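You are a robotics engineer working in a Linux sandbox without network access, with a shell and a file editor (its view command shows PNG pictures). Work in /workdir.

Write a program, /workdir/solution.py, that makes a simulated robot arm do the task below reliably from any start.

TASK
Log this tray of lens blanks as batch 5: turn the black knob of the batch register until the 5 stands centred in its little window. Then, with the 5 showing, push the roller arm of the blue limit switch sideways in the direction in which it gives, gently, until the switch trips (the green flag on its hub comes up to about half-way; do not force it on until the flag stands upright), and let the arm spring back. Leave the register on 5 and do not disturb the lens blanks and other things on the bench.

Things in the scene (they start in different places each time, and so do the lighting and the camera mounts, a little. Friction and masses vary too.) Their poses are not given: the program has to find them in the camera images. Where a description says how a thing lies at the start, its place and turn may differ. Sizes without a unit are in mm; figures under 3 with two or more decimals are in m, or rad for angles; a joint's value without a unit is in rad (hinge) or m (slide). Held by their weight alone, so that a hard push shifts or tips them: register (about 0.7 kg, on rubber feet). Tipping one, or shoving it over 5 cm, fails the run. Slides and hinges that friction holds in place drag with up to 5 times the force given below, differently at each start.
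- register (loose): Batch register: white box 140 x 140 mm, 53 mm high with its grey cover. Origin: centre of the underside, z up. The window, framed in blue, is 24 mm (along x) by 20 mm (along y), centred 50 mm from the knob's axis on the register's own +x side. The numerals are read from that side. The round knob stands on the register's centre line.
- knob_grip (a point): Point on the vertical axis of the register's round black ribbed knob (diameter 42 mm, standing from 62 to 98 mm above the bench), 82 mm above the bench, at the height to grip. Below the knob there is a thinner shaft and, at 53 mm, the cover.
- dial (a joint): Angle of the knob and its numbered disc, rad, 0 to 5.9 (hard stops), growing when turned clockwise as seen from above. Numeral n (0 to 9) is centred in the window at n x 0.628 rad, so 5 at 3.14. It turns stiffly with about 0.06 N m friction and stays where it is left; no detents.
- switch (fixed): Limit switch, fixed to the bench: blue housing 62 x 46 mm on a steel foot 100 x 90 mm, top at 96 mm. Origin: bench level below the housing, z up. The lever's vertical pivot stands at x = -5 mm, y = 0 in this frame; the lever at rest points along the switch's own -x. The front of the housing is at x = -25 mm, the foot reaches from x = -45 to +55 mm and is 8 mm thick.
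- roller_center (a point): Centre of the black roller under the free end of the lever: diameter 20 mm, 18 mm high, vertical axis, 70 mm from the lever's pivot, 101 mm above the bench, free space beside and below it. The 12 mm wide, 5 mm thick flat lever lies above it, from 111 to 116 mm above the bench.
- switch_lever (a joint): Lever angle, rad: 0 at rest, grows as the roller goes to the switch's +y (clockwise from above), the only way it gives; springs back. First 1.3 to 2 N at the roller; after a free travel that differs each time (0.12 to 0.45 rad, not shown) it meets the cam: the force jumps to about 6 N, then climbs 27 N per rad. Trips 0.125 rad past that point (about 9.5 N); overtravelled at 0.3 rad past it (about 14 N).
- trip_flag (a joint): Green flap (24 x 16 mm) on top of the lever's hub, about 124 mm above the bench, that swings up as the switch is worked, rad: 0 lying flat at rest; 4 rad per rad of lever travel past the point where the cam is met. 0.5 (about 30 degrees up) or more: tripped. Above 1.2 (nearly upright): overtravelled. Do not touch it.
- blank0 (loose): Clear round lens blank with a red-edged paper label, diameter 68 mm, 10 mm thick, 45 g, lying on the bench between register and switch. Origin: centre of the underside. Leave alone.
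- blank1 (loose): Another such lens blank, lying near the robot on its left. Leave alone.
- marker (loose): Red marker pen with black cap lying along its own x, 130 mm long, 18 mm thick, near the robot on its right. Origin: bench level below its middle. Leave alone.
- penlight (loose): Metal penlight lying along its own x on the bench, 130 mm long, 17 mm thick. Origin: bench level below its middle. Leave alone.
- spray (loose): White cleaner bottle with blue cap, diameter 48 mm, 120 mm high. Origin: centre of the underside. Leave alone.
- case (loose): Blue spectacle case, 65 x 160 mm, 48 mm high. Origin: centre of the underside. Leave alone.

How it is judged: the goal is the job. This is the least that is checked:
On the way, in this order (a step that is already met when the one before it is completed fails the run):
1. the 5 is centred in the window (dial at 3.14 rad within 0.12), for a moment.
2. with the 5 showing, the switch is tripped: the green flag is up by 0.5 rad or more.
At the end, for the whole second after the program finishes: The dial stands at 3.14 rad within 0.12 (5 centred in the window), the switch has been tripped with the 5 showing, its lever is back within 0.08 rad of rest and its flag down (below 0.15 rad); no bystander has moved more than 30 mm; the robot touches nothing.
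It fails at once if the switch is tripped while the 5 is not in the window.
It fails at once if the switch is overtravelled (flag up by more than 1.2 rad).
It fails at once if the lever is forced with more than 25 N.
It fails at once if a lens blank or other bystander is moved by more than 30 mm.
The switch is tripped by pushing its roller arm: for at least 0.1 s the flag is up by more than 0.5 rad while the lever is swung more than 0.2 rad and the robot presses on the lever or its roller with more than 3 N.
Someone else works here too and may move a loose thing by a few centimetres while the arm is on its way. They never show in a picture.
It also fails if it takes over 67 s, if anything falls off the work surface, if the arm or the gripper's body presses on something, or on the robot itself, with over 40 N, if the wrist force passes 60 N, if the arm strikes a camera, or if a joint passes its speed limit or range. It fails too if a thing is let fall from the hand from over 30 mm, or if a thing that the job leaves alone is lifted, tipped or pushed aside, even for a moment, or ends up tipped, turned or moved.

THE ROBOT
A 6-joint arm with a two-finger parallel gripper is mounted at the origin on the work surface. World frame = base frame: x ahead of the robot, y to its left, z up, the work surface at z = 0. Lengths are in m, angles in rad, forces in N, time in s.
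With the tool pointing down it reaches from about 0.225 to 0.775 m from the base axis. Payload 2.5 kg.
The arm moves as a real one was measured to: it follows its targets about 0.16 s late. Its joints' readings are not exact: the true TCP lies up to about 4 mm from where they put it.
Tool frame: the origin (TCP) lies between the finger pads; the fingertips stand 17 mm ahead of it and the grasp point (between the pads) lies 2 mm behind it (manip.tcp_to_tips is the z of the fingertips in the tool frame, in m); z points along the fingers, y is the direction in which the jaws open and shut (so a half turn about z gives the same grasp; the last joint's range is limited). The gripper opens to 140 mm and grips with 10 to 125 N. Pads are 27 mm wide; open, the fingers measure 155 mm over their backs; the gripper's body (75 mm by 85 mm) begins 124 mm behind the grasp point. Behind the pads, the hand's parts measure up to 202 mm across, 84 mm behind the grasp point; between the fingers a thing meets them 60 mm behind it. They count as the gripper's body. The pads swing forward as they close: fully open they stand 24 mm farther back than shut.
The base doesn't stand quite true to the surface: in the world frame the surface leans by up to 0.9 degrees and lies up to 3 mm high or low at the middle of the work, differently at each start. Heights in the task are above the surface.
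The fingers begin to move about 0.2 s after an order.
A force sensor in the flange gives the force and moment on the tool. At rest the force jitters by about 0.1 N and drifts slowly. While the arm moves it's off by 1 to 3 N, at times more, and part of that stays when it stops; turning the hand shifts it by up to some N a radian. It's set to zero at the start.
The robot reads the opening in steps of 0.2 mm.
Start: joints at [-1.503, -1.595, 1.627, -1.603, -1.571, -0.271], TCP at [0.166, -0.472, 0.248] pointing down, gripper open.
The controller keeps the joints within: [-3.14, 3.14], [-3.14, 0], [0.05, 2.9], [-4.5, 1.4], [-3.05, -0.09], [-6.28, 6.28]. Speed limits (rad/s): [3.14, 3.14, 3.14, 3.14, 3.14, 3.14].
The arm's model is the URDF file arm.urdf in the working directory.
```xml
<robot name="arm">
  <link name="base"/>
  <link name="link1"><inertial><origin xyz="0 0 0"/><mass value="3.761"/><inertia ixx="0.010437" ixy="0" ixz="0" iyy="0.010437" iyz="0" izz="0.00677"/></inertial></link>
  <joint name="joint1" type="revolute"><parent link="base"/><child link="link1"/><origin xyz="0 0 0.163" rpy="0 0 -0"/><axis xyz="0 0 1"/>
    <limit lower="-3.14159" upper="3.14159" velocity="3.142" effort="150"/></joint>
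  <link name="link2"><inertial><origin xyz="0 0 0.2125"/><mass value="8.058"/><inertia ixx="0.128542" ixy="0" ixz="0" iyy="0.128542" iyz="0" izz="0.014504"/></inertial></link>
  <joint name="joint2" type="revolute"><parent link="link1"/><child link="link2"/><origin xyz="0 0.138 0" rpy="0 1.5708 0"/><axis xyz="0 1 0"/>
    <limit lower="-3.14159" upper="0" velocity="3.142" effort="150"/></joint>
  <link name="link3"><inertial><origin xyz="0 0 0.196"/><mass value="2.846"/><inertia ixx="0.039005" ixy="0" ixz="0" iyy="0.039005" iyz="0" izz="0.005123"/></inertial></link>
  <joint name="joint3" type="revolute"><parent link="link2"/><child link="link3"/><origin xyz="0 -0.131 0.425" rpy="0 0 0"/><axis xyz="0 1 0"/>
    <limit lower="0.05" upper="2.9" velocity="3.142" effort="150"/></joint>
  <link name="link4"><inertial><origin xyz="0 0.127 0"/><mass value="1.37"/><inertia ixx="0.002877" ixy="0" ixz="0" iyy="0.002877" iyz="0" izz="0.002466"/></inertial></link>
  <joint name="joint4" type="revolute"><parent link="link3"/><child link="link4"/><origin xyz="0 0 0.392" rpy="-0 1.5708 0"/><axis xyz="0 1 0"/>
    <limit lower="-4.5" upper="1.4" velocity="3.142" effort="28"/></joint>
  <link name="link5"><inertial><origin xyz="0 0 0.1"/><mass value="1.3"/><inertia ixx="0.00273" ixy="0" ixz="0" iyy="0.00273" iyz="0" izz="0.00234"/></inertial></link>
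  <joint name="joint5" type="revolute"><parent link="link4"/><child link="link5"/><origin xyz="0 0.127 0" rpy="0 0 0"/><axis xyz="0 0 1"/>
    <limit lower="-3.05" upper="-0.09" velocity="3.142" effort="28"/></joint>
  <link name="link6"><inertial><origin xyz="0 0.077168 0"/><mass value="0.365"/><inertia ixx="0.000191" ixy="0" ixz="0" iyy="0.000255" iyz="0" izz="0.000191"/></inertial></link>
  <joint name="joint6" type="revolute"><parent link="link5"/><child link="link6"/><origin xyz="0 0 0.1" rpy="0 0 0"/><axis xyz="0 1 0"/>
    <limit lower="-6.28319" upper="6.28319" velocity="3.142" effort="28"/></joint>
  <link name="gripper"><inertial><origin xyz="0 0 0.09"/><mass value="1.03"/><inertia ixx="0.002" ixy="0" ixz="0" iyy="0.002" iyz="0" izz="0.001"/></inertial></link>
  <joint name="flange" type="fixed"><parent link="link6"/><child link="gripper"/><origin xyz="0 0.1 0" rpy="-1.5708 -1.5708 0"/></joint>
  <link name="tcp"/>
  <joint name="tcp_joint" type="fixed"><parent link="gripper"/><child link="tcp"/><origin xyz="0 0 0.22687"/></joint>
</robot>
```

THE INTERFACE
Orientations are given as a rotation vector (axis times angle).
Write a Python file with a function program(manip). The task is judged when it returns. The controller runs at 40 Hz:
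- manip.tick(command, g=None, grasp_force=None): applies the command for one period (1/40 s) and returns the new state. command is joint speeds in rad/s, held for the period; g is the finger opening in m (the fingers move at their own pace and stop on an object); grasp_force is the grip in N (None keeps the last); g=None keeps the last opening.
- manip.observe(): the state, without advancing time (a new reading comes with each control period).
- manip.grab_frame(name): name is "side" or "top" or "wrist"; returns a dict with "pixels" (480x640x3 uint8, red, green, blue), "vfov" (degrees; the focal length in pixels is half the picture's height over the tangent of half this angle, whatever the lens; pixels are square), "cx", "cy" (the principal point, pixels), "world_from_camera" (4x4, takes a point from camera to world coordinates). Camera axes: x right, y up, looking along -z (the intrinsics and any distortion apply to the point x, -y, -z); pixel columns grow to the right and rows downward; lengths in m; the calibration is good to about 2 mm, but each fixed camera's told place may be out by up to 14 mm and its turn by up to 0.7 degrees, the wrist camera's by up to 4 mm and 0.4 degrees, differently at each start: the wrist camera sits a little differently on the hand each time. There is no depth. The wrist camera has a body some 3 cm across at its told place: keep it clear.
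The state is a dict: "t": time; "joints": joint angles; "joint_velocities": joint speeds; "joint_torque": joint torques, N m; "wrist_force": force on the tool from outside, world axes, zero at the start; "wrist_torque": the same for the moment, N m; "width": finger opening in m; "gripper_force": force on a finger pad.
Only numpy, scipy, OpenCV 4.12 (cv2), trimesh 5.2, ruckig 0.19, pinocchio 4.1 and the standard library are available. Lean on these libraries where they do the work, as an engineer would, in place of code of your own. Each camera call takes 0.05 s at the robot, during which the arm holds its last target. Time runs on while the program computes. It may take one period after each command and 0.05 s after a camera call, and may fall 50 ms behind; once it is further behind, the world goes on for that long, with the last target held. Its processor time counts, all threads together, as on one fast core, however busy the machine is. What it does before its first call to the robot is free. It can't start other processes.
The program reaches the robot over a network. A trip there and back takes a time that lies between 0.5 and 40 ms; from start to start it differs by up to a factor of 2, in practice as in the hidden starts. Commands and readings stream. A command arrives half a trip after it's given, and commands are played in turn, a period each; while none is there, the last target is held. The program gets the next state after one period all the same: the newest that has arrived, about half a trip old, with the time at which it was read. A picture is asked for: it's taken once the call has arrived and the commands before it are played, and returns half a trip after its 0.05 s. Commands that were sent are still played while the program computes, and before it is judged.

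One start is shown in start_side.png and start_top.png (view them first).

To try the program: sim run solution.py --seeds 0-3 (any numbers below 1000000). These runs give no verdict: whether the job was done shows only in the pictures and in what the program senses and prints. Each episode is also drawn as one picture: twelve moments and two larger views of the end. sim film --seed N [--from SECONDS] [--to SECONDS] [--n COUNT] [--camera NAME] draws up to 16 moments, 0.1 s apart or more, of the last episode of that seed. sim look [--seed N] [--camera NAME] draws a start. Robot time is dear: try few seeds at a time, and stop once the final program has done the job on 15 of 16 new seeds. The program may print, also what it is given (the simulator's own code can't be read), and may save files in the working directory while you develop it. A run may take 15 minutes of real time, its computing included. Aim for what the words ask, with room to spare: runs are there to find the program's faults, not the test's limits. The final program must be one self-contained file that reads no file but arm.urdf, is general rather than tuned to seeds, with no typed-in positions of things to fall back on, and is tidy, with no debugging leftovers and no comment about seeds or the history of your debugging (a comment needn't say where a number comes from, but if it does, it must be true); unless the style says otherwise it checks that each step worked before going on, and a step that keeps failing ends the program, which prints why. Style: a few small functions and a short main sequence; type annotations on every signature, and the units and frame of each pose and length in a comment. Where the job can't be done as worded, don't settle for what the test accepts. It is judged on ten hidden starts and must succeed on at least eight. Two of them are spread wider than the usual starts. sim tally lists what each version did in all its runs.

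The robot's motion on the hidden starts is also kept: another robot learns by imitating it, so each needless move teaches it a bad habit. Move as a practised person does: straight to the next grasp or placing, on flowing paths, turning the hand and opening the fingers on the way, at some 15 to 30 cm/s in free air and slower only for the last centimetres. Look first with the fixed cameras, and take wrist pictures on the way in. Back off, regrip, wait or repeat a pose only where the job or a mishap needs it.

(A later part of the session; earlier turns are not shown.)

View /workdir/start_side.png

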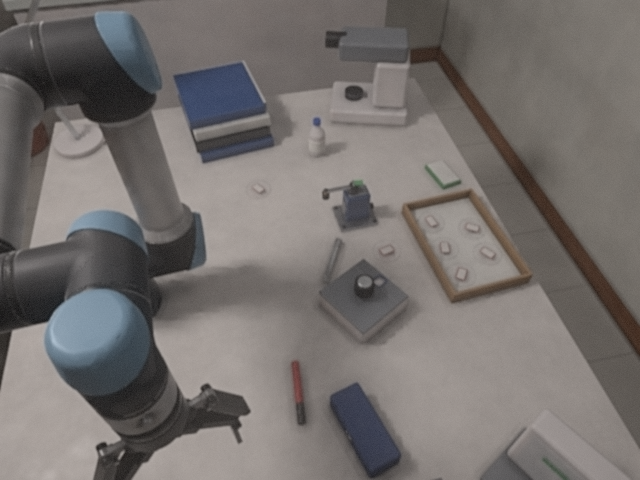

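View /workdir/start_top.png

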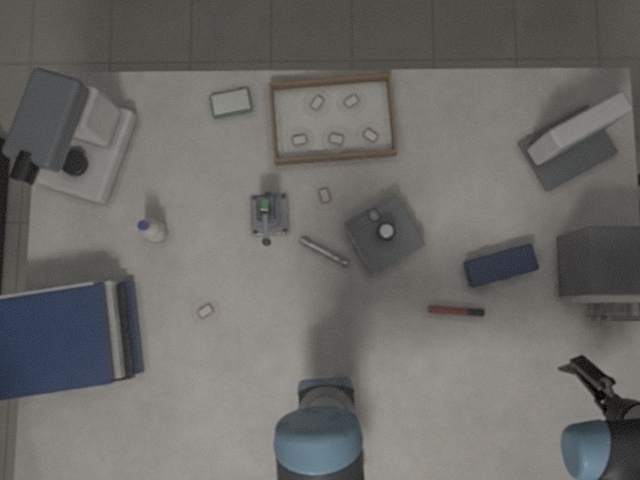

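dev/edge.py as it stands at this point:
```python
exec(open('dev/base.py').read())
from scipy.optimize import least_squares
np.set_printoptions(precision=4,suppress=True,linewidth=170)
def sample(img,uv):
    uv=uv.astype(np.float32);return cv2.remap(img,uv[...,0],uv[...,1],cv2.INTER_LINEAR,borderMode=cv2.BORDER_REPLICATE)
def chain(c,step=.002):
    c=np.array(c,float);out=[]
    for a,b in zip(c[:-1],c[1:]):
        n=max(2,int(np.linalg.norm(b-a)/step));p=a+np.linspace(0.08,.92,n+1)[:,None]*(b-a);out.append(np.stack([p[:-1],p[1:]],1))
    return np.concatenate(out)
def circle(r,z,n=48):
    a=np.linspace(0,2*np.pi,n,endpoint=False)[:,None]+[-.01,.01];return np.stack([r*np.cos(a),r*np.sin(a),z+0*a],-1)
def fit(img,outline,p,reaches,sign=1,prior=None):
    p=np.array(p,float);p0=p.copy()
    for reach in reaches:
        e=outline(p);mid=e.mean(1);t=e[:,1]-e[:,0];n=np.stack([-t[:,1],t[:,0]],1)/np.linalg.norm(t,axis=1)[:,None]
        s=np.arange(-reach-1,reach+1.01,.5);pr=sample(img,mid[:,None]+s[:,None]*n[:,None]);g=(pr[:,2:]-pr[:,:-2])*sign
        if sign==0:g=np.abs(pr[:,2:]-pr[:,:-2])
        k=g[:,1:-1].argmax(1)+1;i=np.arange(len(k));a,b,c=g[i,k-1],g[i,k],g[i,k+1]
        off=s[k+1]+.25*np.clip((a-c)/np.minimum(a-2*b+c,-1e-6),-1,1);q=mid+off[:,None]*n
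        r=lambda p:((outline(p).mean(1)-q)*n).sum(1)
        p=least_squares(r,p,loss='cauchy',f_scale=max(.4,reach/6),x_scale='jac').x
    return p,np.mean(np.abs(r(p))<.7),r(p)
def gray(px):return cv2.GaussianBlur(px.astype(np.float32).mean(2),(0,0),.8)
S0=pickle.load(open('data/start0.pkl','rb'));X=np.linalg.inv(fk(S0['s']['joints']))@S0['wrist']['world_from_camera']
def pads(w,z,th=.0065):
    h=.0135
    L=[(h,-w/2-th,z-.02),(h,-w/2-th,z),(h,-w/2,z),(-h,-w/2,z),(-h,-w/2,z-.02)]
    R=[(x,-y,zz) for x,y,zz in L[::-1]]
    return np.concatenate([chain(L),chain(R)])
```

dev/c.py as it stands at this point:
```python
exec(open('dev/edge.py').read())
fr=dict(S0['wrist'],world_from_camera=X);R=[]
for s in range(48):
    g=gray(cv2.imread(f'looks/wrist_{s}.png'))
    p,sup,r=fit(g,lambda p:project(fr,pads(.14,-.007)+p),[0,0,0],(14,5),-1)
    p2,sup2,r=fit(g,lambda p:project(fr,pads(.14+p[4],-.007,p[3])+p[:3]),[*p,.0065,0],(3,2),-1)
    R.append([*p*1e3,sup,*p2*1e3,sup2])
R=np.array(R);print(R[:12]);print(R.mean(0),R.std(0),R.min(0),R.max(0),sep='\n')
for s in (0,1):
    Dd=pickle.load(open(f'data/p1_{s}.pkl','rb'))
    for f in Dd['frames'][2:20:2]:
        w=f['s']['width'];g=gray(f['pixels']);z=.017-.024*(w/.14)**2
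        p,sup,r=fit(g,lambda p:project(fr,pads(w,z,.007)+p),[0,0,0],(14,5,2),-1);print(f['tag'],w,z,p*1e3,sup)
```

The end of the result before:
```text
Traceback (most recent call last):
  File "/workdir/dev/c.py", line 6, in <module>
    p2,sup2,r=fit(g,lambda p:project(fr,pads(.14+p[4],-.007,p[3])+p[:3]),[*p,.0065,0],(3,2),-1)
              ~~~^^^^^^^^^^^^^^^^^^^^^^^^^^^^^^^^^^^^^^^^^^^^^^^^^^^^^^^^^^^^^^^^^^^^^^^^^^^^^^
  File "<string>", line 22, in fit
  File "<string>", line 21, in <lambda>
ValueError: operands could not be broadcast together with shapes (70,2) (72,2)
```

```bash
cd /workdir; sed -i 's/n=max(2,int(np.linalg.norm(b-a)\/step))/n=8/' dev/edge.py; python dev/c.py
```

```text
[[-1.7228  0.3545 -3.5599  0.625  -4.8496  0.1551  3.2463  6.8042  5.3674  0.75  ]
 [-1.2519 -3.2187 -2.8883  0.7344 -4.1839 -3.7652  4.5209  6.8802  5.1878  0.8281]
 [-2.6594  0.3183 -1.6739  0.7031 -6.8183 -0.4358  9.9111  6.7646  8.105   0.9531]
 [ 0.4859 -0.5502 -4.0454  0.6719 -1.9398 -0.9317  2.8457  6.5055  4.9061  1.    ]
 [ 1.2517 -0.5205  0.7669  0.625   0.7631 -0.4681  2.4122  6.0996  1.4354  0.625 ]
 [ 3.0192  0.4328 -0.4836  0.75   -0.2681 -0.3155  9.2871  7.0149  6.6418  1.    ]
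 [ 0.2013  0.5001 -5.2574  0.6406 -1.6846  0.2208 -0.1776  6.777   3.5094  0.75  ]
 [-0.0464 -1.362  -3.2506  0.5312 -2.6671 -1.5974  3.4328  6.4615  5.2115  0.75  ]
 [-0.7863 -1.7315 -3.2349  0.7188 -4.2788 -2.5392  6.3728  6.9902  6.5947  1.    ]
 [ 0.5461  1.2224 -2.831   0.7969 -2.1701  0.7032  4.711   6.8591  5.1733  1.    ]
 [-1.813  -3.2099 -0.5453  0.5938 -4.9932 -3.7151  7.3671  6.8283  5.6626  0.75  ]
 [-2.8839  1.0039 -0.661   0.8594 -5.4281  0.5042  6.5128  6.6752  4.9034  1.    ]]
[ 0.0717 -0.7242 -2.5687  0.6829 -2.7845 -1.2607  5.3287  6.7606  5.5685  0.8805]
[1.8014 1.5327 1.8165 0.0947 2.1028 1.5728 3.1736 0.3164 1.7985 0.1208]
[-2.8839 -4.244  -5.8142  0.5    -6.8183 -4.9977 -5.0573  5.7776 -0.7395  0.625 ]
[ 4.0154  2.6705  0.9473  0.8594  2.876   1.979  11.4487  7.3196  8.105   1.    ]
start 0.139941 -0.006979775691020408 [-1.7885  0.1592 -3.3737] 0.625
in 0.074976 0.01011665235591837 [-2.2347  0.4003 -2.7967] 0.6875
in 0.074976 0.01011665235591837 [-2.1056  0.4115 -2.6216] 0.6875
in 0.074976 0.01011665235591837 [-2.1303  0.3459 -2.4752] 0.65625
in 0.074976 0.01011665235591837 [-2.1976  0.3729 -2.3778] 0.6875
k17 0.074976 0.01011665235591837 [-2.1648  0.3911 -2.3678] 0.59375
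rot 0.042813 0.014755567793061225 [-14.8302  -5.9681  36.1103] 0.46875
rot 0.041961 0.014844009566122451 [-2.8111  0.0521 -1.5225] 0.484375
rot 0.041961 0.014844009566122451 [-2.0227  0.4014 -3.9756] 0.640625
start 0.139941 -0.006979775691020408 [-1.5804 -3.3365 -2.6962] 0.609375
in 0.074976 0.01011665235591837 [-1.359  -3.3094 -1.8039] 0.71875
in 0.074976 0.01011665235591837 [-1.7059 -3.2057 -1.9301] 0.71875
k22 0.074976 0.01011665235591837 [-1.8851 -3.2559 -1.5499] 0.640625
k13 0.074976 0.01011665235591837 [-1.7393 -3.1307 -2.065 ] 0.640625
rot 0.041961 0.014844009566122451 [ 0.1756 -2.0883 -9.572 ] 0.546875
rot 0.041961 0.014844009566122451 [-1.7046 -3.2187 -2.8351] 0.734375
rot 0.041961 0.014844009566122451 [-0.7024 -3.5031 -5.36  ] 0.546875
k13b 0.041961 0.014844009566122451 [-1.8731 -3.2523 -1.3912] 0.734375
```

```bash
cd /workdir; cat > dev/c.py <<'E'
exec(open('dev/edge.py').read())
fr=dict(S0['wrist'],world_from_camera=X);ims=[]
for s in (1,3):
    im=cv2.imread(f'looks/wrist_{s}.png');g=gray(im)
    p,sup,r=fit(g,lambda p:project(fr,pads(.14,-.007,.0068)+p),[0,0,0],(14,5,2),-1);print(r.reshape(-1,8).round(1))
    big=cv2.resize(im,None,fx=8,fy=8,interpolation=cv2.INTER_CUBIC)
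    for u in project(fr,pads(.14,-.007,.0068)+p).mean(1):cv2.circle(big,tuple(((u+.5)*8-.5).round().astype(int)),2,(0,255,0),-1)
    ims.append(np.hstack([big[270*8:370*8,70*8:170*8],big[270*8:370*8,415*8:515*8]]))
cv2.imwrite('m1.png',np.vstack(ims))
# distortion by feature matches on the bench plane
for s in (0,1):
    Dd=pickle.load(open(f'data/p1_{s}.pkl','rb'));F_=[f for f in Dd['frames'] if f['cam']=='wrist' and f['tag']!='start']
    sift=cv2.SIFT_create(3000,contrastThreshold=.01);mask=np.zeros((480,640),np.uint8);mask[:260]=255
    K=[sift.detectAndCompute(cv2.cvtColor(f['pixels'],7),mask) for f in F_];pairs=[]
    for i in range(len(F_)-1):
        m=[a for a,b in cv2.BFMatcher().knnMatch(K[i][1],K[i+1][1],k=2) if a.distance<.75*b.distance]
        if len(m)<12:continue
        A=np.array([K[i][0][a.queryIdx].pt for a in m]);B=np.array([K[i+1][0][a.trainIdx].pt for a in m])
        H,inl=cv2.findHomography(A,B,cv2.RANSAC,2.5);inl=inl.ravel()>0
        if inl.sum()>15:pairs.append((A[inl],B[inl]))
    print(len(pairs),sum(len(a) for a,b in pairs))
    for k1 in (-.1,-.06,-.03,0,.03,.06,.1):
        e=[]
        for A,B in pairs:
            Km=np.array([[436,0,324.1],[0,436,239.6],[0,0,1]]);u=lambda P:cv2.undistortPoints(P[:,None],Km,np.array([k1,0,0,0]),P=Km)[:,0]
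            a,b=u(A),u(B);H,_=cv2.findHomography(a,b,cv2.LMEDS);e+=list(np.linalg.norm(cv2.perspectiveTransform(a[None],H)[0]-b,axis=1))
        print(k1,np.median(e),np.mean(np.minimum(e,1)))
E
python dev/c.py
```

View /workdir/m1.png

```text
[[-1.2 -1.2 -1.1 -1.2 -1.2 -1.2 -1.2 -1.2]
 [-0.6 -0.7 -0.8 -0.7 -0.8 -0.8 -0.9 -0.6]
 [ 0.1 -0.1  0.  -0.3  0.1  0.2 -0.   0.1]
 [-0.7 -0.8 -0.6 -0.7 -0.6 -0.6 -0.7 -0.8]
 [-1.3 -1.2 -1.4 -1.4 -1.4 -1.4 -1.3 -1.1]
 [ 0.2 -0.1 -0.1  0.2 -0.   0.   0.2 -0.1]
 [ 0.7  0.1  0.1  0.1  0.1  0.1  0.1  0.1]
 [-0.1  0.  -0.1 -0.1 -0.   0.1 -0.1  0. ]]
[[-1.  -0.9 -1.1 -1.  -0.9 -1.  -0.8 -1.1]
 [-0.1 -0.1 -0.1 -0.1 -0.1 -0.1 -0.1 -0.1]
 [ 0.   0.  -0.1 -0.  -0.1  0.  -0.3  0. ]
 [-1.  -1.1 -1.1 -1.  -1.  -1.1 -1.  -1. ]
 [-1.7 -1.6 -1.7 -1.9 -1.8 -1.8 -1.6 -1.6]
 [-0.1 -0.1  0.2 -0.1 -0.1 -0.1 -0.1 -0.4]
 [ 0.4  0.3  0.3  0.4  0.4  0.3  0.3  0.2]
 [-0.2 -0.3 -0.2 -0.2 -0.3 -0.2 -0.3 -0.1]]
16 762
-0.1 0.5789904902460444 0.6015598356836735
-0.06 0.5179968224095661 0.5742769402874729
-0.03 0.4987932479291916 0.562058741959775
0 0.48913550791922294 0.5506207028654188
0.03 0.49577217679005203 0.5514504237979235
0.06 0.5040642286576259 0.5551089366133353
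0.1 0.5081244766237574 0.5522636052037195
17 629
-0.1 0.6786654730947288 0.6585959787277417
-0.06 0.633756654490639 0.6300121451072552
-0.03 0.5652974933446802 0.6028254259572587
0 0.5414151511007116 0.5913713021506967
0.03 0.5764104402951187 0.5967286385515547
0.06 0.5826454786098816 0.5989365657609138
0.1 0.5795067721180576 0.5992642639034318
```

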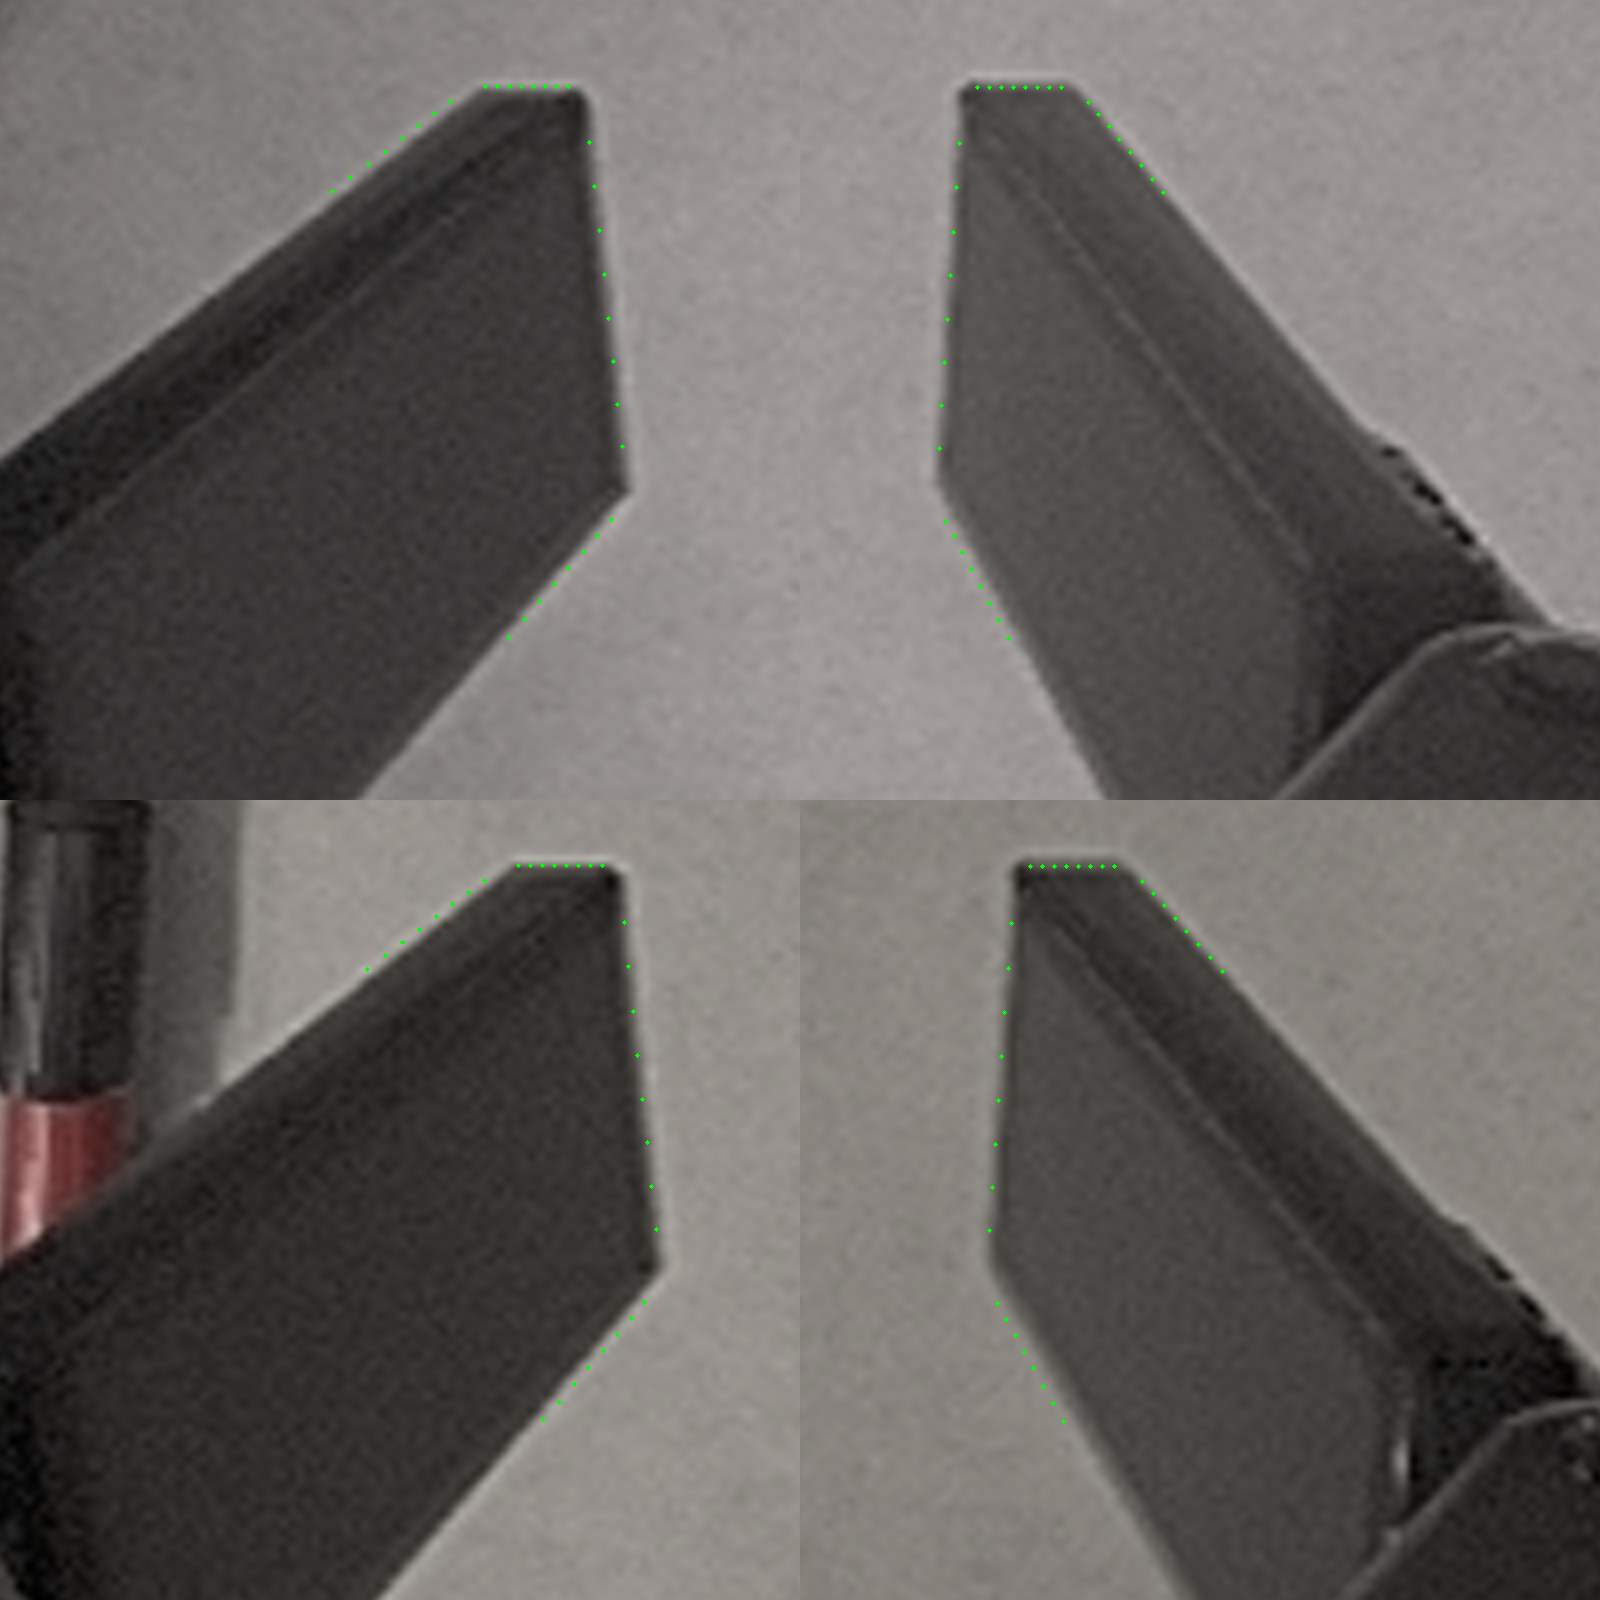

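```bash
cd /workdir; cat >> dev/edge.py <<'E'
def pads(w,z,th=.0065,h=.013):
    L=[(h,-w/2-th,z-.02),(h,-w/2-th,z),(h,-w/2,z),(-h,-w/2,z),(-h,-w/2,z-.02)]
    R=[(x,-y,zz) for x,y,zz in L[::-1]]
    return np.concatenate([chain(L),chain(R)])
def Rz(a):return np.array([[np.cos(a),-np.sin(a),0],[np.sin(a),np.cos(a),0],[0,0,1]])
def rect(fr,c,yaw,half,res):
    g=np.arange(-half,half+res/2,res);P=np.stack([*np.meshgrid(g,g,indexing='ij'),np.zeros((len(g),)*2)],-1)@Rz(yaw).T+c
    return sample(fr['pixels'],project(fr,P))
E
cat > dev/c.py <<'E'
exec(open('dev/edge.py').read())
fr=dict(S0['wrist'],world_from_camera=X);R=[]
for s in range(48):
    g=gray(cv2.imread(f'looks/wrist_{s}.png'))
    p,sup,r=fit(g,lambda p:project(fr,pads(.14,-.007)@Rz(p[3]).T+p[:3]),[0,0,0,0],(14,5,2),-1)
    p2,sup2,r=fit(g,lambda p:project(fr,pads(.14,-.007,p[4],p[5])@Rz(p[3]).T+p[:3]),[*p,.0065,0.013],(3,2),-1)
    R.append([*p*1e3,sup,*p2*1e3,sup2])
R=np.array(R);print(R[:2]);print(R.mean(0),R.std(0),R.min(0),R.max(0),sep='\n')
for s,uv in ((0,(311,257)),(1,None)):
    Dd=pickle.load(open(f'data/p1_{s}.pkl','rb'));F_=[f for f in Dd['frames'] if f['tag'] in('k22','k17','k13','rot','k13b')]
    f=[f for f in F_ if f['tag']=='k13'][0]
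    k=hit(f,(307,301) if s==0 else (344,322),.099);obs=[]
    for f in F_:
        g=gray(f['pixels'])
        p,sup,r=fit(g,lambda p:project(f,circle(.015,0)+[p[0],p[1],.099]),k[:2],(14,5),-1)
        p,sup,r=fit(g,lambda p:project(f,circle(p[2],0)+[p[0],p[1],.099]),[*p,.015],(3,2),-1)
        print(f['tag'],p*1e3,sup)
        if sup>.7:obs.append((f,project(f,np.r_[p[:2],.099]),p[2]))
    def res(x):
        o=[]
        for f,uv,_ in obs:
            T=f['world_from_camera'].copy();T[:3,3]-=(T@np.linalg.inv(X))[:3,:3]@[x[3],x[4],0];o.append(project(dict(f,world_from_camera=T),x[:3])-uv)
        return np.concatenate(o)
    o=least_squares(res,[*k,0,0]);print(o.x*1e3,np.abs(o.fun).max())
E
python dev/c.py
```

```text
[[-1.5582  0.2559 -3.3553 -6.2709  1.     -1.5656  0.2606 -3.3728 -6.2925  6.5417 13.001   1.    ]
 [-0.9952 -3.3228 -2.6417 -4.2299  1.     -1.0283 -3.3326 -2.5966 -4.241   6.5777 13.0152  1.    ]]
[ 0.4076 -0.7818 -2.4457 -1.6379  0.9577  0.4232 -0.788  -2.3638 -1.8357  6.591  12.9255  0.9688]
[1.8332 1.5366 1.8306 3.2347 0.0573 1.8336 1.5362 1.827  3.2413 0.1178 0.0766 0.047 ]
[ -2.4915  -4.3965  -5.7113 -10.311    0.8438  -2.5274  -4.4144  -5.6717 -10.1633   6.3332  12.7052   0.8438]
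[ 4.5324  2.6294  0.9553  3.7902  1.      4.529   2.6099  1.2565  3.9361  6.9494 13.0746  1.    ]
k22 [462.9268 258.4681  15.2785] 1.0
k17 [462.6277 258.1497  15.3468] 1.0
k13 [462.2395 257.8436  15.4365] 1.0
rot [462.2976 257.457   15.4554] 1.0
rot [462.9816 255.1439  15.5142] 1.0
rot [464.795  253.0226  15.4552] 1.0
rot [467.4378 252.2213  15.3754] 0.875
rot [470.1478 252.9409  15.3912] 0.875
rot [472.1327 254.8428  15.4403] 0.9166666666666666
rot [466.9352 258.7551  14.9705] 0.375
k13b [472.8992 257.4944  15.5193] 1.0
[467.8651 257.7801 104.28    -3.4222  -0.092 ] 0.7151501835146519
k22 [ 593.5923 -321.8471   15.5631] 0.5
k17 [ 593.7987 -319.5019   14.6236] 0.4375
k13 [ 592.2242 -312.5078   14.6293] 0.3541666666666667
rot [ 595.6464 -316.8203   15.4522] 0.375
rot [ 592.2153 -314.1083   14.7603] 0.3958333333333333
rot [ 599.0049 -310.1883   15.091 ] 0.4166666666666667
rot [ 599.7048 -316.5259   15.0122] 0.3958333333333333
rot [ 598.6215 -312.6903   14.8227] 0.3541666666666667
rot [ 604.3809 -310.8515   14.8524] 0.2916666666666667
rot [ 605.8894 -313.8877   14.6104] 0.375
k13b [ 604.9819 -309.3448   15.317 ] 0.3541666666666667
Traceback (most recent call last):
  File "/workdir/dev/c.py", line 24, in <module>
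    o=least_squares(res,[*k,0,0]);print(o.x*1e3,np.abs(o.fun).max())
  File "/workdir/dev/c.py", line 23, in res
    return np.concatenate(o)
           ~~~~~~~~~~~~~~^^^
ValueError: need at least one array to concatenate
```

```bash
cd /workdir; cat >> dev/edge.py <<'E'
def corrected(Dd):
    fr=dict(S0['wrist'],world_from_camera=X);g=gray(Dd['frames'][2]['pixels'])
    p,sup,r=fit(g,lambda p:project(fr,pads(.14,-.007)@Rz(p[3]).T+p[:3]),[0,0,0,0],(14,5,2),-1)
    E=np.eye(4);E[:3,:3]=Rz(p[3]);E[:3,3]=p[:3];C=np.linalg.inv(X)@np.linalg.inv(E)@X
    for f in Dd['frames']:
        if f['cam']=='wrist':f['world_from_camera']=f['world_from_camera']@C
    return Dd
def blue(px):
    f=cv2.GaussianBlur(px.astype(np.float32),(0,0),.8);return (f[...,2]-f[...,0])/(f.sum(2)+30)*300
def box(x0,x1,y0,y1,z):return chain([(x0,y0,z),(x1,y0,z),(x1,y1,z),(x0,y1,z),(x0,y0,z)])
E
cat > dev/c.py <<'E'
exec(open('dev/edge.py').read())
ims=[]
for s,uv,wv in ((0,(307,301),(307,200)),(1,(343,284),(338,186))):
    Dd=corrected(pickle.load(open(f'data/p1_{s}.pkl','rb')));F_=[f for f in Dd['frames'] if f['tag'] in('k22','k17','k13','rot','k13b')]
    f=[f for f in F_ if f['tag']=='k13'][0]
    k=hit(f,uv,.099);w=hit(f,wv,.054);yaw=np.arctan2(*(w-k)[1::-1]);obs=[];obw=[]
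    for f in F_:
        g=gray(f['pixels'])
        p,sup,r=fit(g,lambda p:project(f,circle(.015,0)+[p[0],p[1],.099]),k[:2],(8,4),-1)
        p,sup,r=fit(g,lambda p:project(f,circle(.015,0)+p),[*p,.099],(3,2),-1)
        pw,supw,r=fit(blue(f['pixels']),lambda p:project(f,box(-p[3],p[3],-p[4],p[4],.054)@Rz(p[2]).T+[p[0],p[1],0]),[*w[:2],yaw,.015,.013],(5,3,2),-1)
        print(f['tag'],p*1e3,sup,pw*1e3,supw,np.linalg.norm(pw[:2]-p[:2]),np.arctan2(*(pw[:2]-p[:2])[::-1]))
        if sup>.7:obs.append((f,project(f,p)))
        if supw>.7:obw.append((f,project(f,np.r_[pw[:2],.054])))
        if f['tag']=='k13':
            ims.append(rect(f,np.r_[pw[:2],.054],pw[2],.02,.00005)[...,::-1]);ims.append(cv2.resize(rect(f,np.r_[p[:2],.053],pw[2],.1,.00025)[...,::-1],ims[0].shape[:2]))
    for ob in (obs,obw):
        o=least_squares(lambda x:np.concatenate([project(f,x)-uv for f,uv in ob]),k);print(o.x*1e3,np.abs(o.fun).max())
cv2.imwrite('m1.png',np.vstack([np.hstack(ims[:2]),np.hstack(ims[2:])]))
E
python dev/c.py
```

View /workdir/m1.png

```text
k22 [466.151  258.7038 101.3558] 1.0 [516.5686 260.5738  23.4682  15.314   13.0406] 1.0 0.050452324307016023 0.03707263795369105
k17 [466.3575 258.3404 101.9484] 1.0 [516.4741 260.0599  20.2097  15.2175  13.172 ] 1.0 0.05014602231492904 0.03429667581486349
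k13 [466.4764 258.0035 102.2412] 1.0 [516.6651 259.7614  27.971   15.3042  13.0916] 1.0 0.05021945368921224 0.0350133431988195
rot [466.7176 257.8985 102.7135] 1.0 [516.5006 259.6469  20.2162  15.3212  13.1023] 1.0 0.049813614510512146 0.035105935462569855
rot [467.2584 257.54   103.7531] 1.0 [516.5335 258.5648  26.7522  15.2878  13.1444] 1.0 0.04928575751914239 0.020795703814978268
rot [467.1421 256.7702 102.6626] 1.0 [517.0156 259.9921  46.0165  15.      10.563 ] 0.625 0.049977418537106265 0.06451165373405497
rot [467.5846 255.997  101.2822] 0.875 [518.1637 257.0259  12.7862  15.2246  13.2239] 0.90625 0.0505895558997542 0.02033995197691662
rot [468.4034 256.4129 101.932 ] 0.875 [519.3552 257.079   25.2792  15.2771  13.2905] 0.71875 0.05095619782512932 0.0130714600692089
rot [468.8569 257.0426 102.53  ] 0.9166666666666666 [517.1052 257.7379  71.8891  11.743   13.619 ] 0.78125 0.04825330125030179 0.01440881748967078
rot [468.8505 257.6601 103.209 ] 1.0 [521.5821 258.5489  27.1718  14.9415  13.1055] 0.84375 0.052739125625721674 0.016854273229886047
k13b [468.6824 257.7518 103.7728] 1.0 [520.7227 258.7163  25.7185  15.9352  13.1212] 0.90625 0.052049261253611694 0.01853085012568567
[467.9811 257.9445 106.1128] 0.8327535710580491
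[517.3659 259.338   60.4744] 3.1016224359660214
k22 [ 621.5937 -299.5898   96.6966] 0.9791666666666666 [ 665.1528 -274.8073  518.5925   15.2966   13.2575] 1.0 0.050115520266687225 0.5172679985977446
k17 [ 621.9015 -299.662    97.6444] 0.9791666666666666 [ 665.3267 -274.9906  515.9818   15.2147   13.1372] 1.0 0.049944241049545826 0.516660268726399
k13 [ 621.8449 -299.8459   97.5013] 0.8333333333333334 [ 665.4305 -275.2136  516.9251   15.1347   13.0669] 1.0 0.05006442854391357 0.5143986747892281
rot [ 621.9687 -299.9607   97.7374] 0.8333333333333334 [ 665.4426 -275.2517  510.7433   15.1914   13.0618] 1.0 0.050005157122388184 0.5168346377249785
rot [ 622.3177 -300.1274   98.1034] 0.7083333333333334 [ 665.5241 -275.3843  516.3282   15.2084   13.1963] 1.0 0.049789651238312936 0.5200831954760953
rot [ 622.6319 -300.8048   97.3263] 0.75 [ 665.629  -275.4541  516.0726   15.083    13.2812] 1.0 0.04991404559333708 0.5327302885508385
rot [ 623.218  -300.4598   97.9698] 1.0 [ 666.1935 -275.2281  526.688    14.5794   13.2185] 0.84375 0.049835077229907786 0.530894692838124
rot [ 623.5521 -300.1701   97.9796] 0.8541666666666666 [ 666.7892 -275.6149  513.4474   15.4981   12.822 ] 0.65625 0.04972325182841386 0.5164980566295151
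rot [ 625.6214 -300.2073   93.5641] 0.6458333333333334 [ 666.3194 -275.1492  508.3702   15.3203   13.1839] 0.96875 0.047793610049404425 0.5518891545367132
rot [ 623.9043 -299.266    97.5425] 0.8125 [ 666.4541 -274.7868  514.2468   15.2398   13.0632] 0.875 0.049088822192731876 0.5220644073671563
k13b [ 623.7442 -299.2149   98.0504] 0.8958333333333334 [ 666.4561 -274.6822  525.0746   15.1462   12.9029] 0.71875 0.049256029548863774 0.5213655857440171
[ 622.7235 -299.2034  100.6575] 0.40538671439838936
[ 665.524  -274.9146   55.8221] 0.37108012479785657
```

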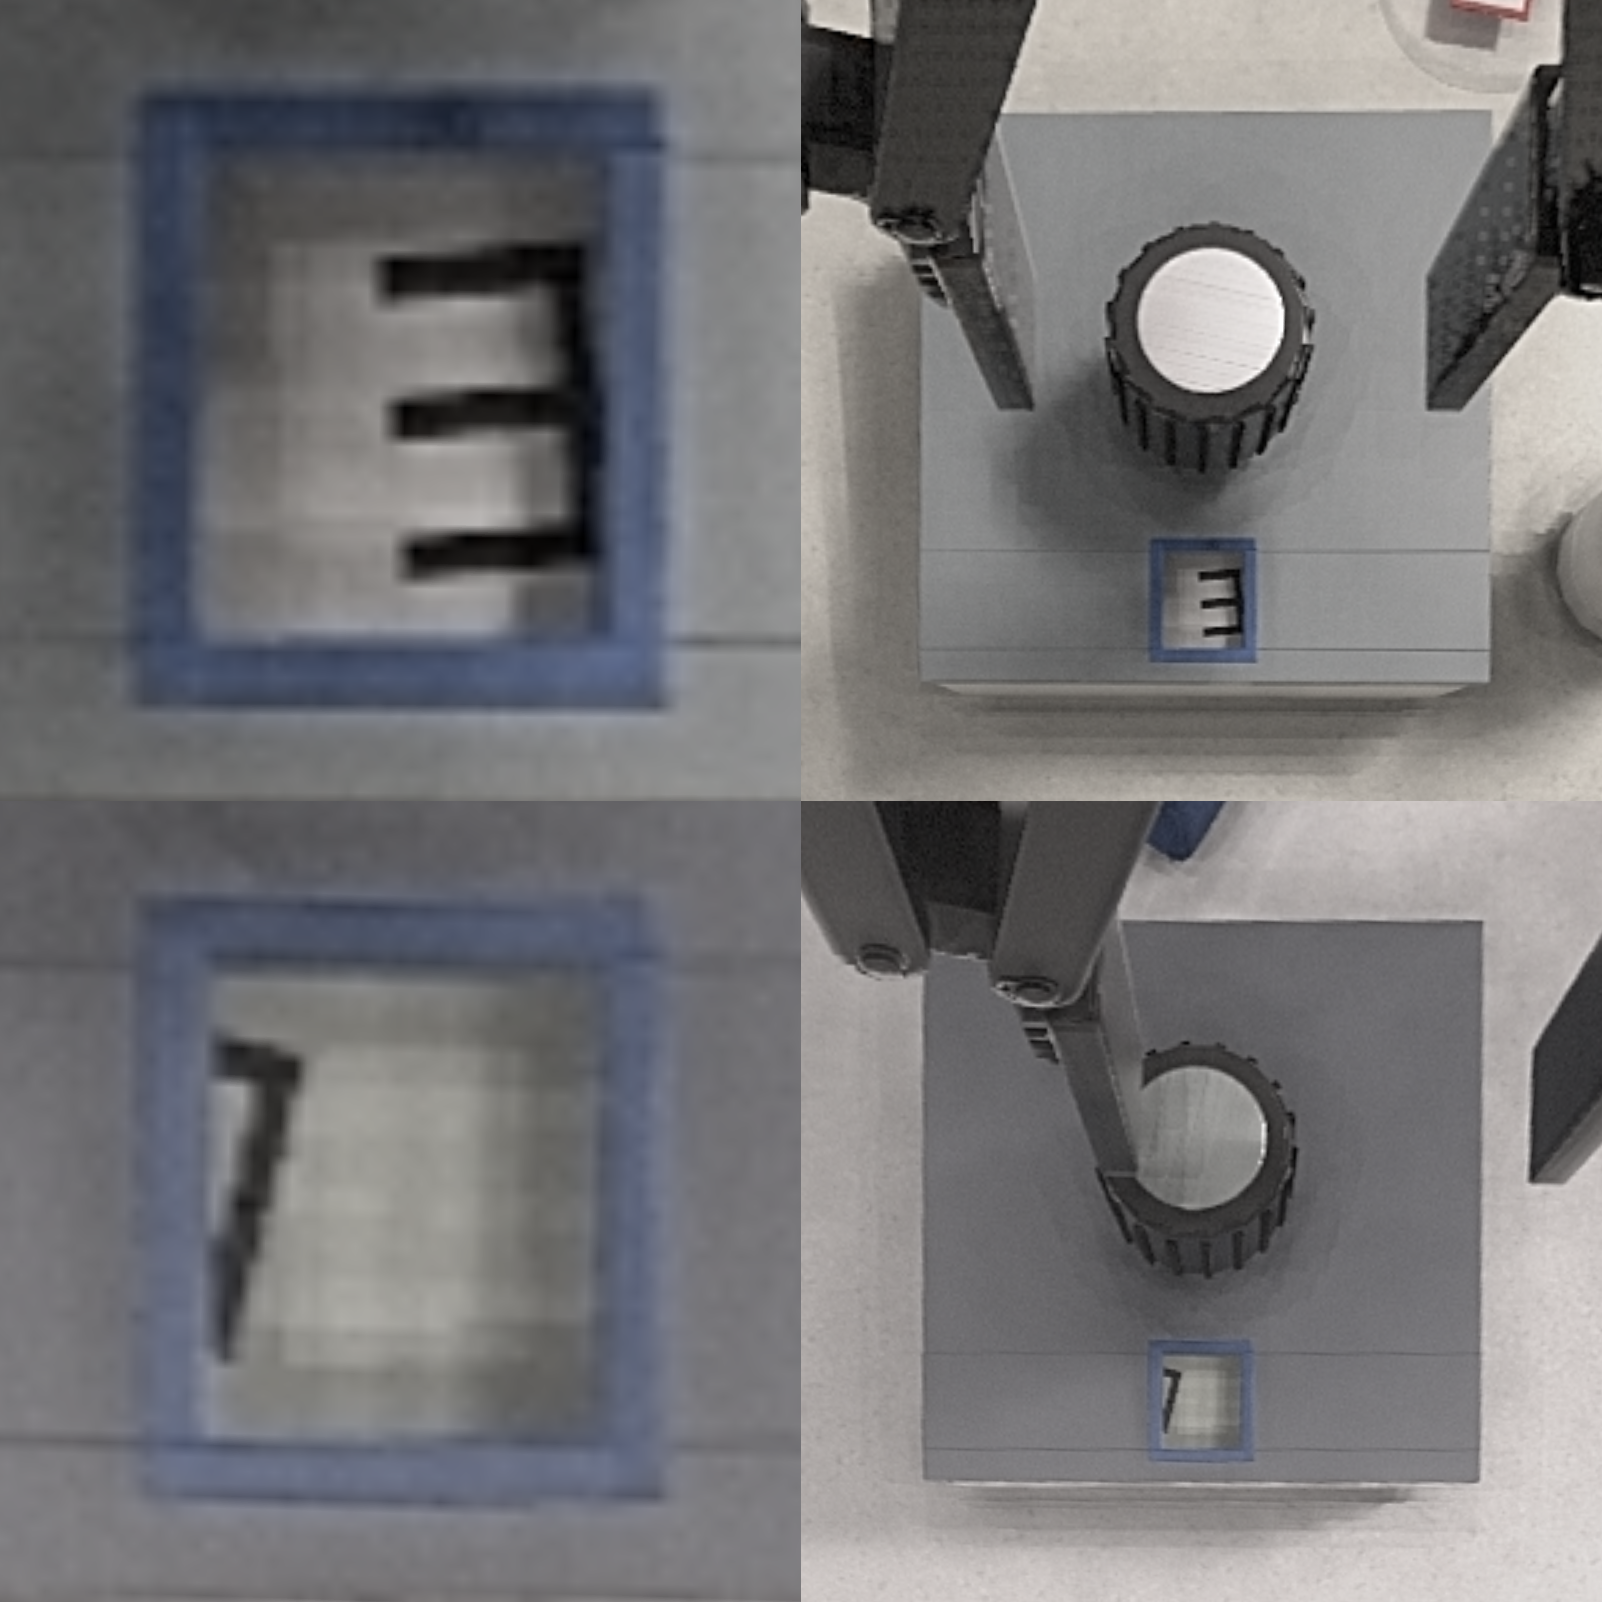

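```bash
cd /workdir; sed -i 's/pads(.14,-.007)@Rz/pads(.1416,-.007)@Rz/' dev/edge.py; cat >> dev/edge.py <<'E'
def green(px):
    f=cv2.GaussianBlur(px.astype(np.float32),(0,0),.8);return (2*f[...,1]-f[...,0]-f[...,2])/(f.sum(2)+30)*150
E
cat > dev/c.py <<'E'
exec(open('dev/edge.py').read())
ims=[]
for s,hub,rol in ((0,(244,172),(252,292)),(1,(257,124),(265,254))):
    Dd=corrected(pickle.load(open(f'data/p1_{s}.pkl','rb')));F_=[f for f in Dd['frames'] if f['cam']=='wrist'][-4:]
    f=F_[-1];h=hit(f,hub,.124);r=hit(f,rol,.117);yaw=np.arctan2(*(h-r)[1::-1]);print(np.linalg.norm((h-r)[:2]),h,yaw)
    for f in F_[::-1]:
        pw,sup,_=fit(blue(f['pixels']),lambda p:project(f,box(-p[3],p[3],-p[4],p[4],.096)@Rz(p[2]).T+[p[0],p[1],0]),[h[0]+.011*np.cos(yaw),h[1]+.011*np.sin(yaw),yaw,.026,.018],(6,3,2),1)
        pf,supf,_=fit(green(f['pixels']),lambda p:project(f,box(-p[3],p[3],-p[4],p[4],.124)@Rz(p[2]).T+[p[0],p[1],0]),[h[0]+.013*np.cos(yaw-.35),h[1]+.013*np.sin(yaw-.35),yaw-.35,.012,.008],(6,3,2),-1)
        print(f['tag'],pw*1e3,sup,pf*1e3,supf,Rz(-pw[2])[:2,:2]@(pf[:2]-pw[:2]),pf[2]-pw[2])
        if f is F_[-1]:
            for z in (.096,.12):
                im=rect(f,np.r_[pw[:2],z],pw[2],.1,.00025)[...,::-1].copy()
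                for k in range(0,801,40):im[k,::8]=(0,0,255);im[::8,k]=(0,0,255)
                ims.append(im)
cv2.imwrite('m1.png',np.vstack([np.hstack(ims[:2]),np.hstack(ims[2:])]))
E
python dev/c.py
```

View /workdir/m1.png

```text
0.07017104435871975 [ 0.5208 -0.0745  0.124 ] -0.014240095320218533
s15 [533.0167 -73.9488  -8.5706  25.5933  18.5436] 0.9375 [ 533.4344  -79.288  -390.6704   11.5362    8.5806] 0.875 [ 0.0005 -0.0053] -0.38209978952441354
s22 [532.4731 -73.793   -7.8264  25.4755  18.579 ] 0.9375 [ 532.9184  -79.199  -392.2648   11.4898    8.839 ] 0.8125 [ 0.0005 -0.0054] -0.3844383543794471
sin [531.5705 -74.236   -4.4477  25.4857  18.6391] 0.8125 [ 532.2742  -79.6714 -384.3139   11.5559    9.1607] 0.84375 [ 0.0007 -0.0054] -0.3798662413420957
sin [529.7008 -73.3697  -7.8374  25.4447  17.284 ] 0.78125 [ 530.6655  -80.8277 -410.7269   11.0504    8.524 ] 0.84375 [ 0.001  -0.0075] -0.4028895743251782
0.07187603103681135 [0.5976 0.3184 0.124 ] -0.3054375106105449
s15 [ 607.3992  316.3553 -289.721    25.1818   18.2855] 0.9375 [ 607.8688  312.1923 -668.4023   11.3226    7.902 ] 0.78125 [ 0.0016 -0.0039] -0.37868129261331757
s22 [ 606.7964  317.0038 -288.3736   25.2667   18.069 ] 0.90625 [ 607.7803  311.3794 -655.0906   12.5624    8.6574] 0.875 [ 0.0025 -0.0051] -0.36671700107162697
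sin [ 608.5341  316.0958 -298.7235   23.6569   17.548 ] 0.8125 [ 607.2332  312.353  -671.6377   11.6601    8.7217] 0.90625 [-0.0001 -0.004 ] -0.3729142612169957
sin [ 608.4375  316.7786 -295.3914   25.2759   17.6475] 0.90625 [ 607.9426  310.4982 -655.4375   12.9954    7.4246] 0.46875 [ 0.0014 -0.0062] -0.3600461577312569
```

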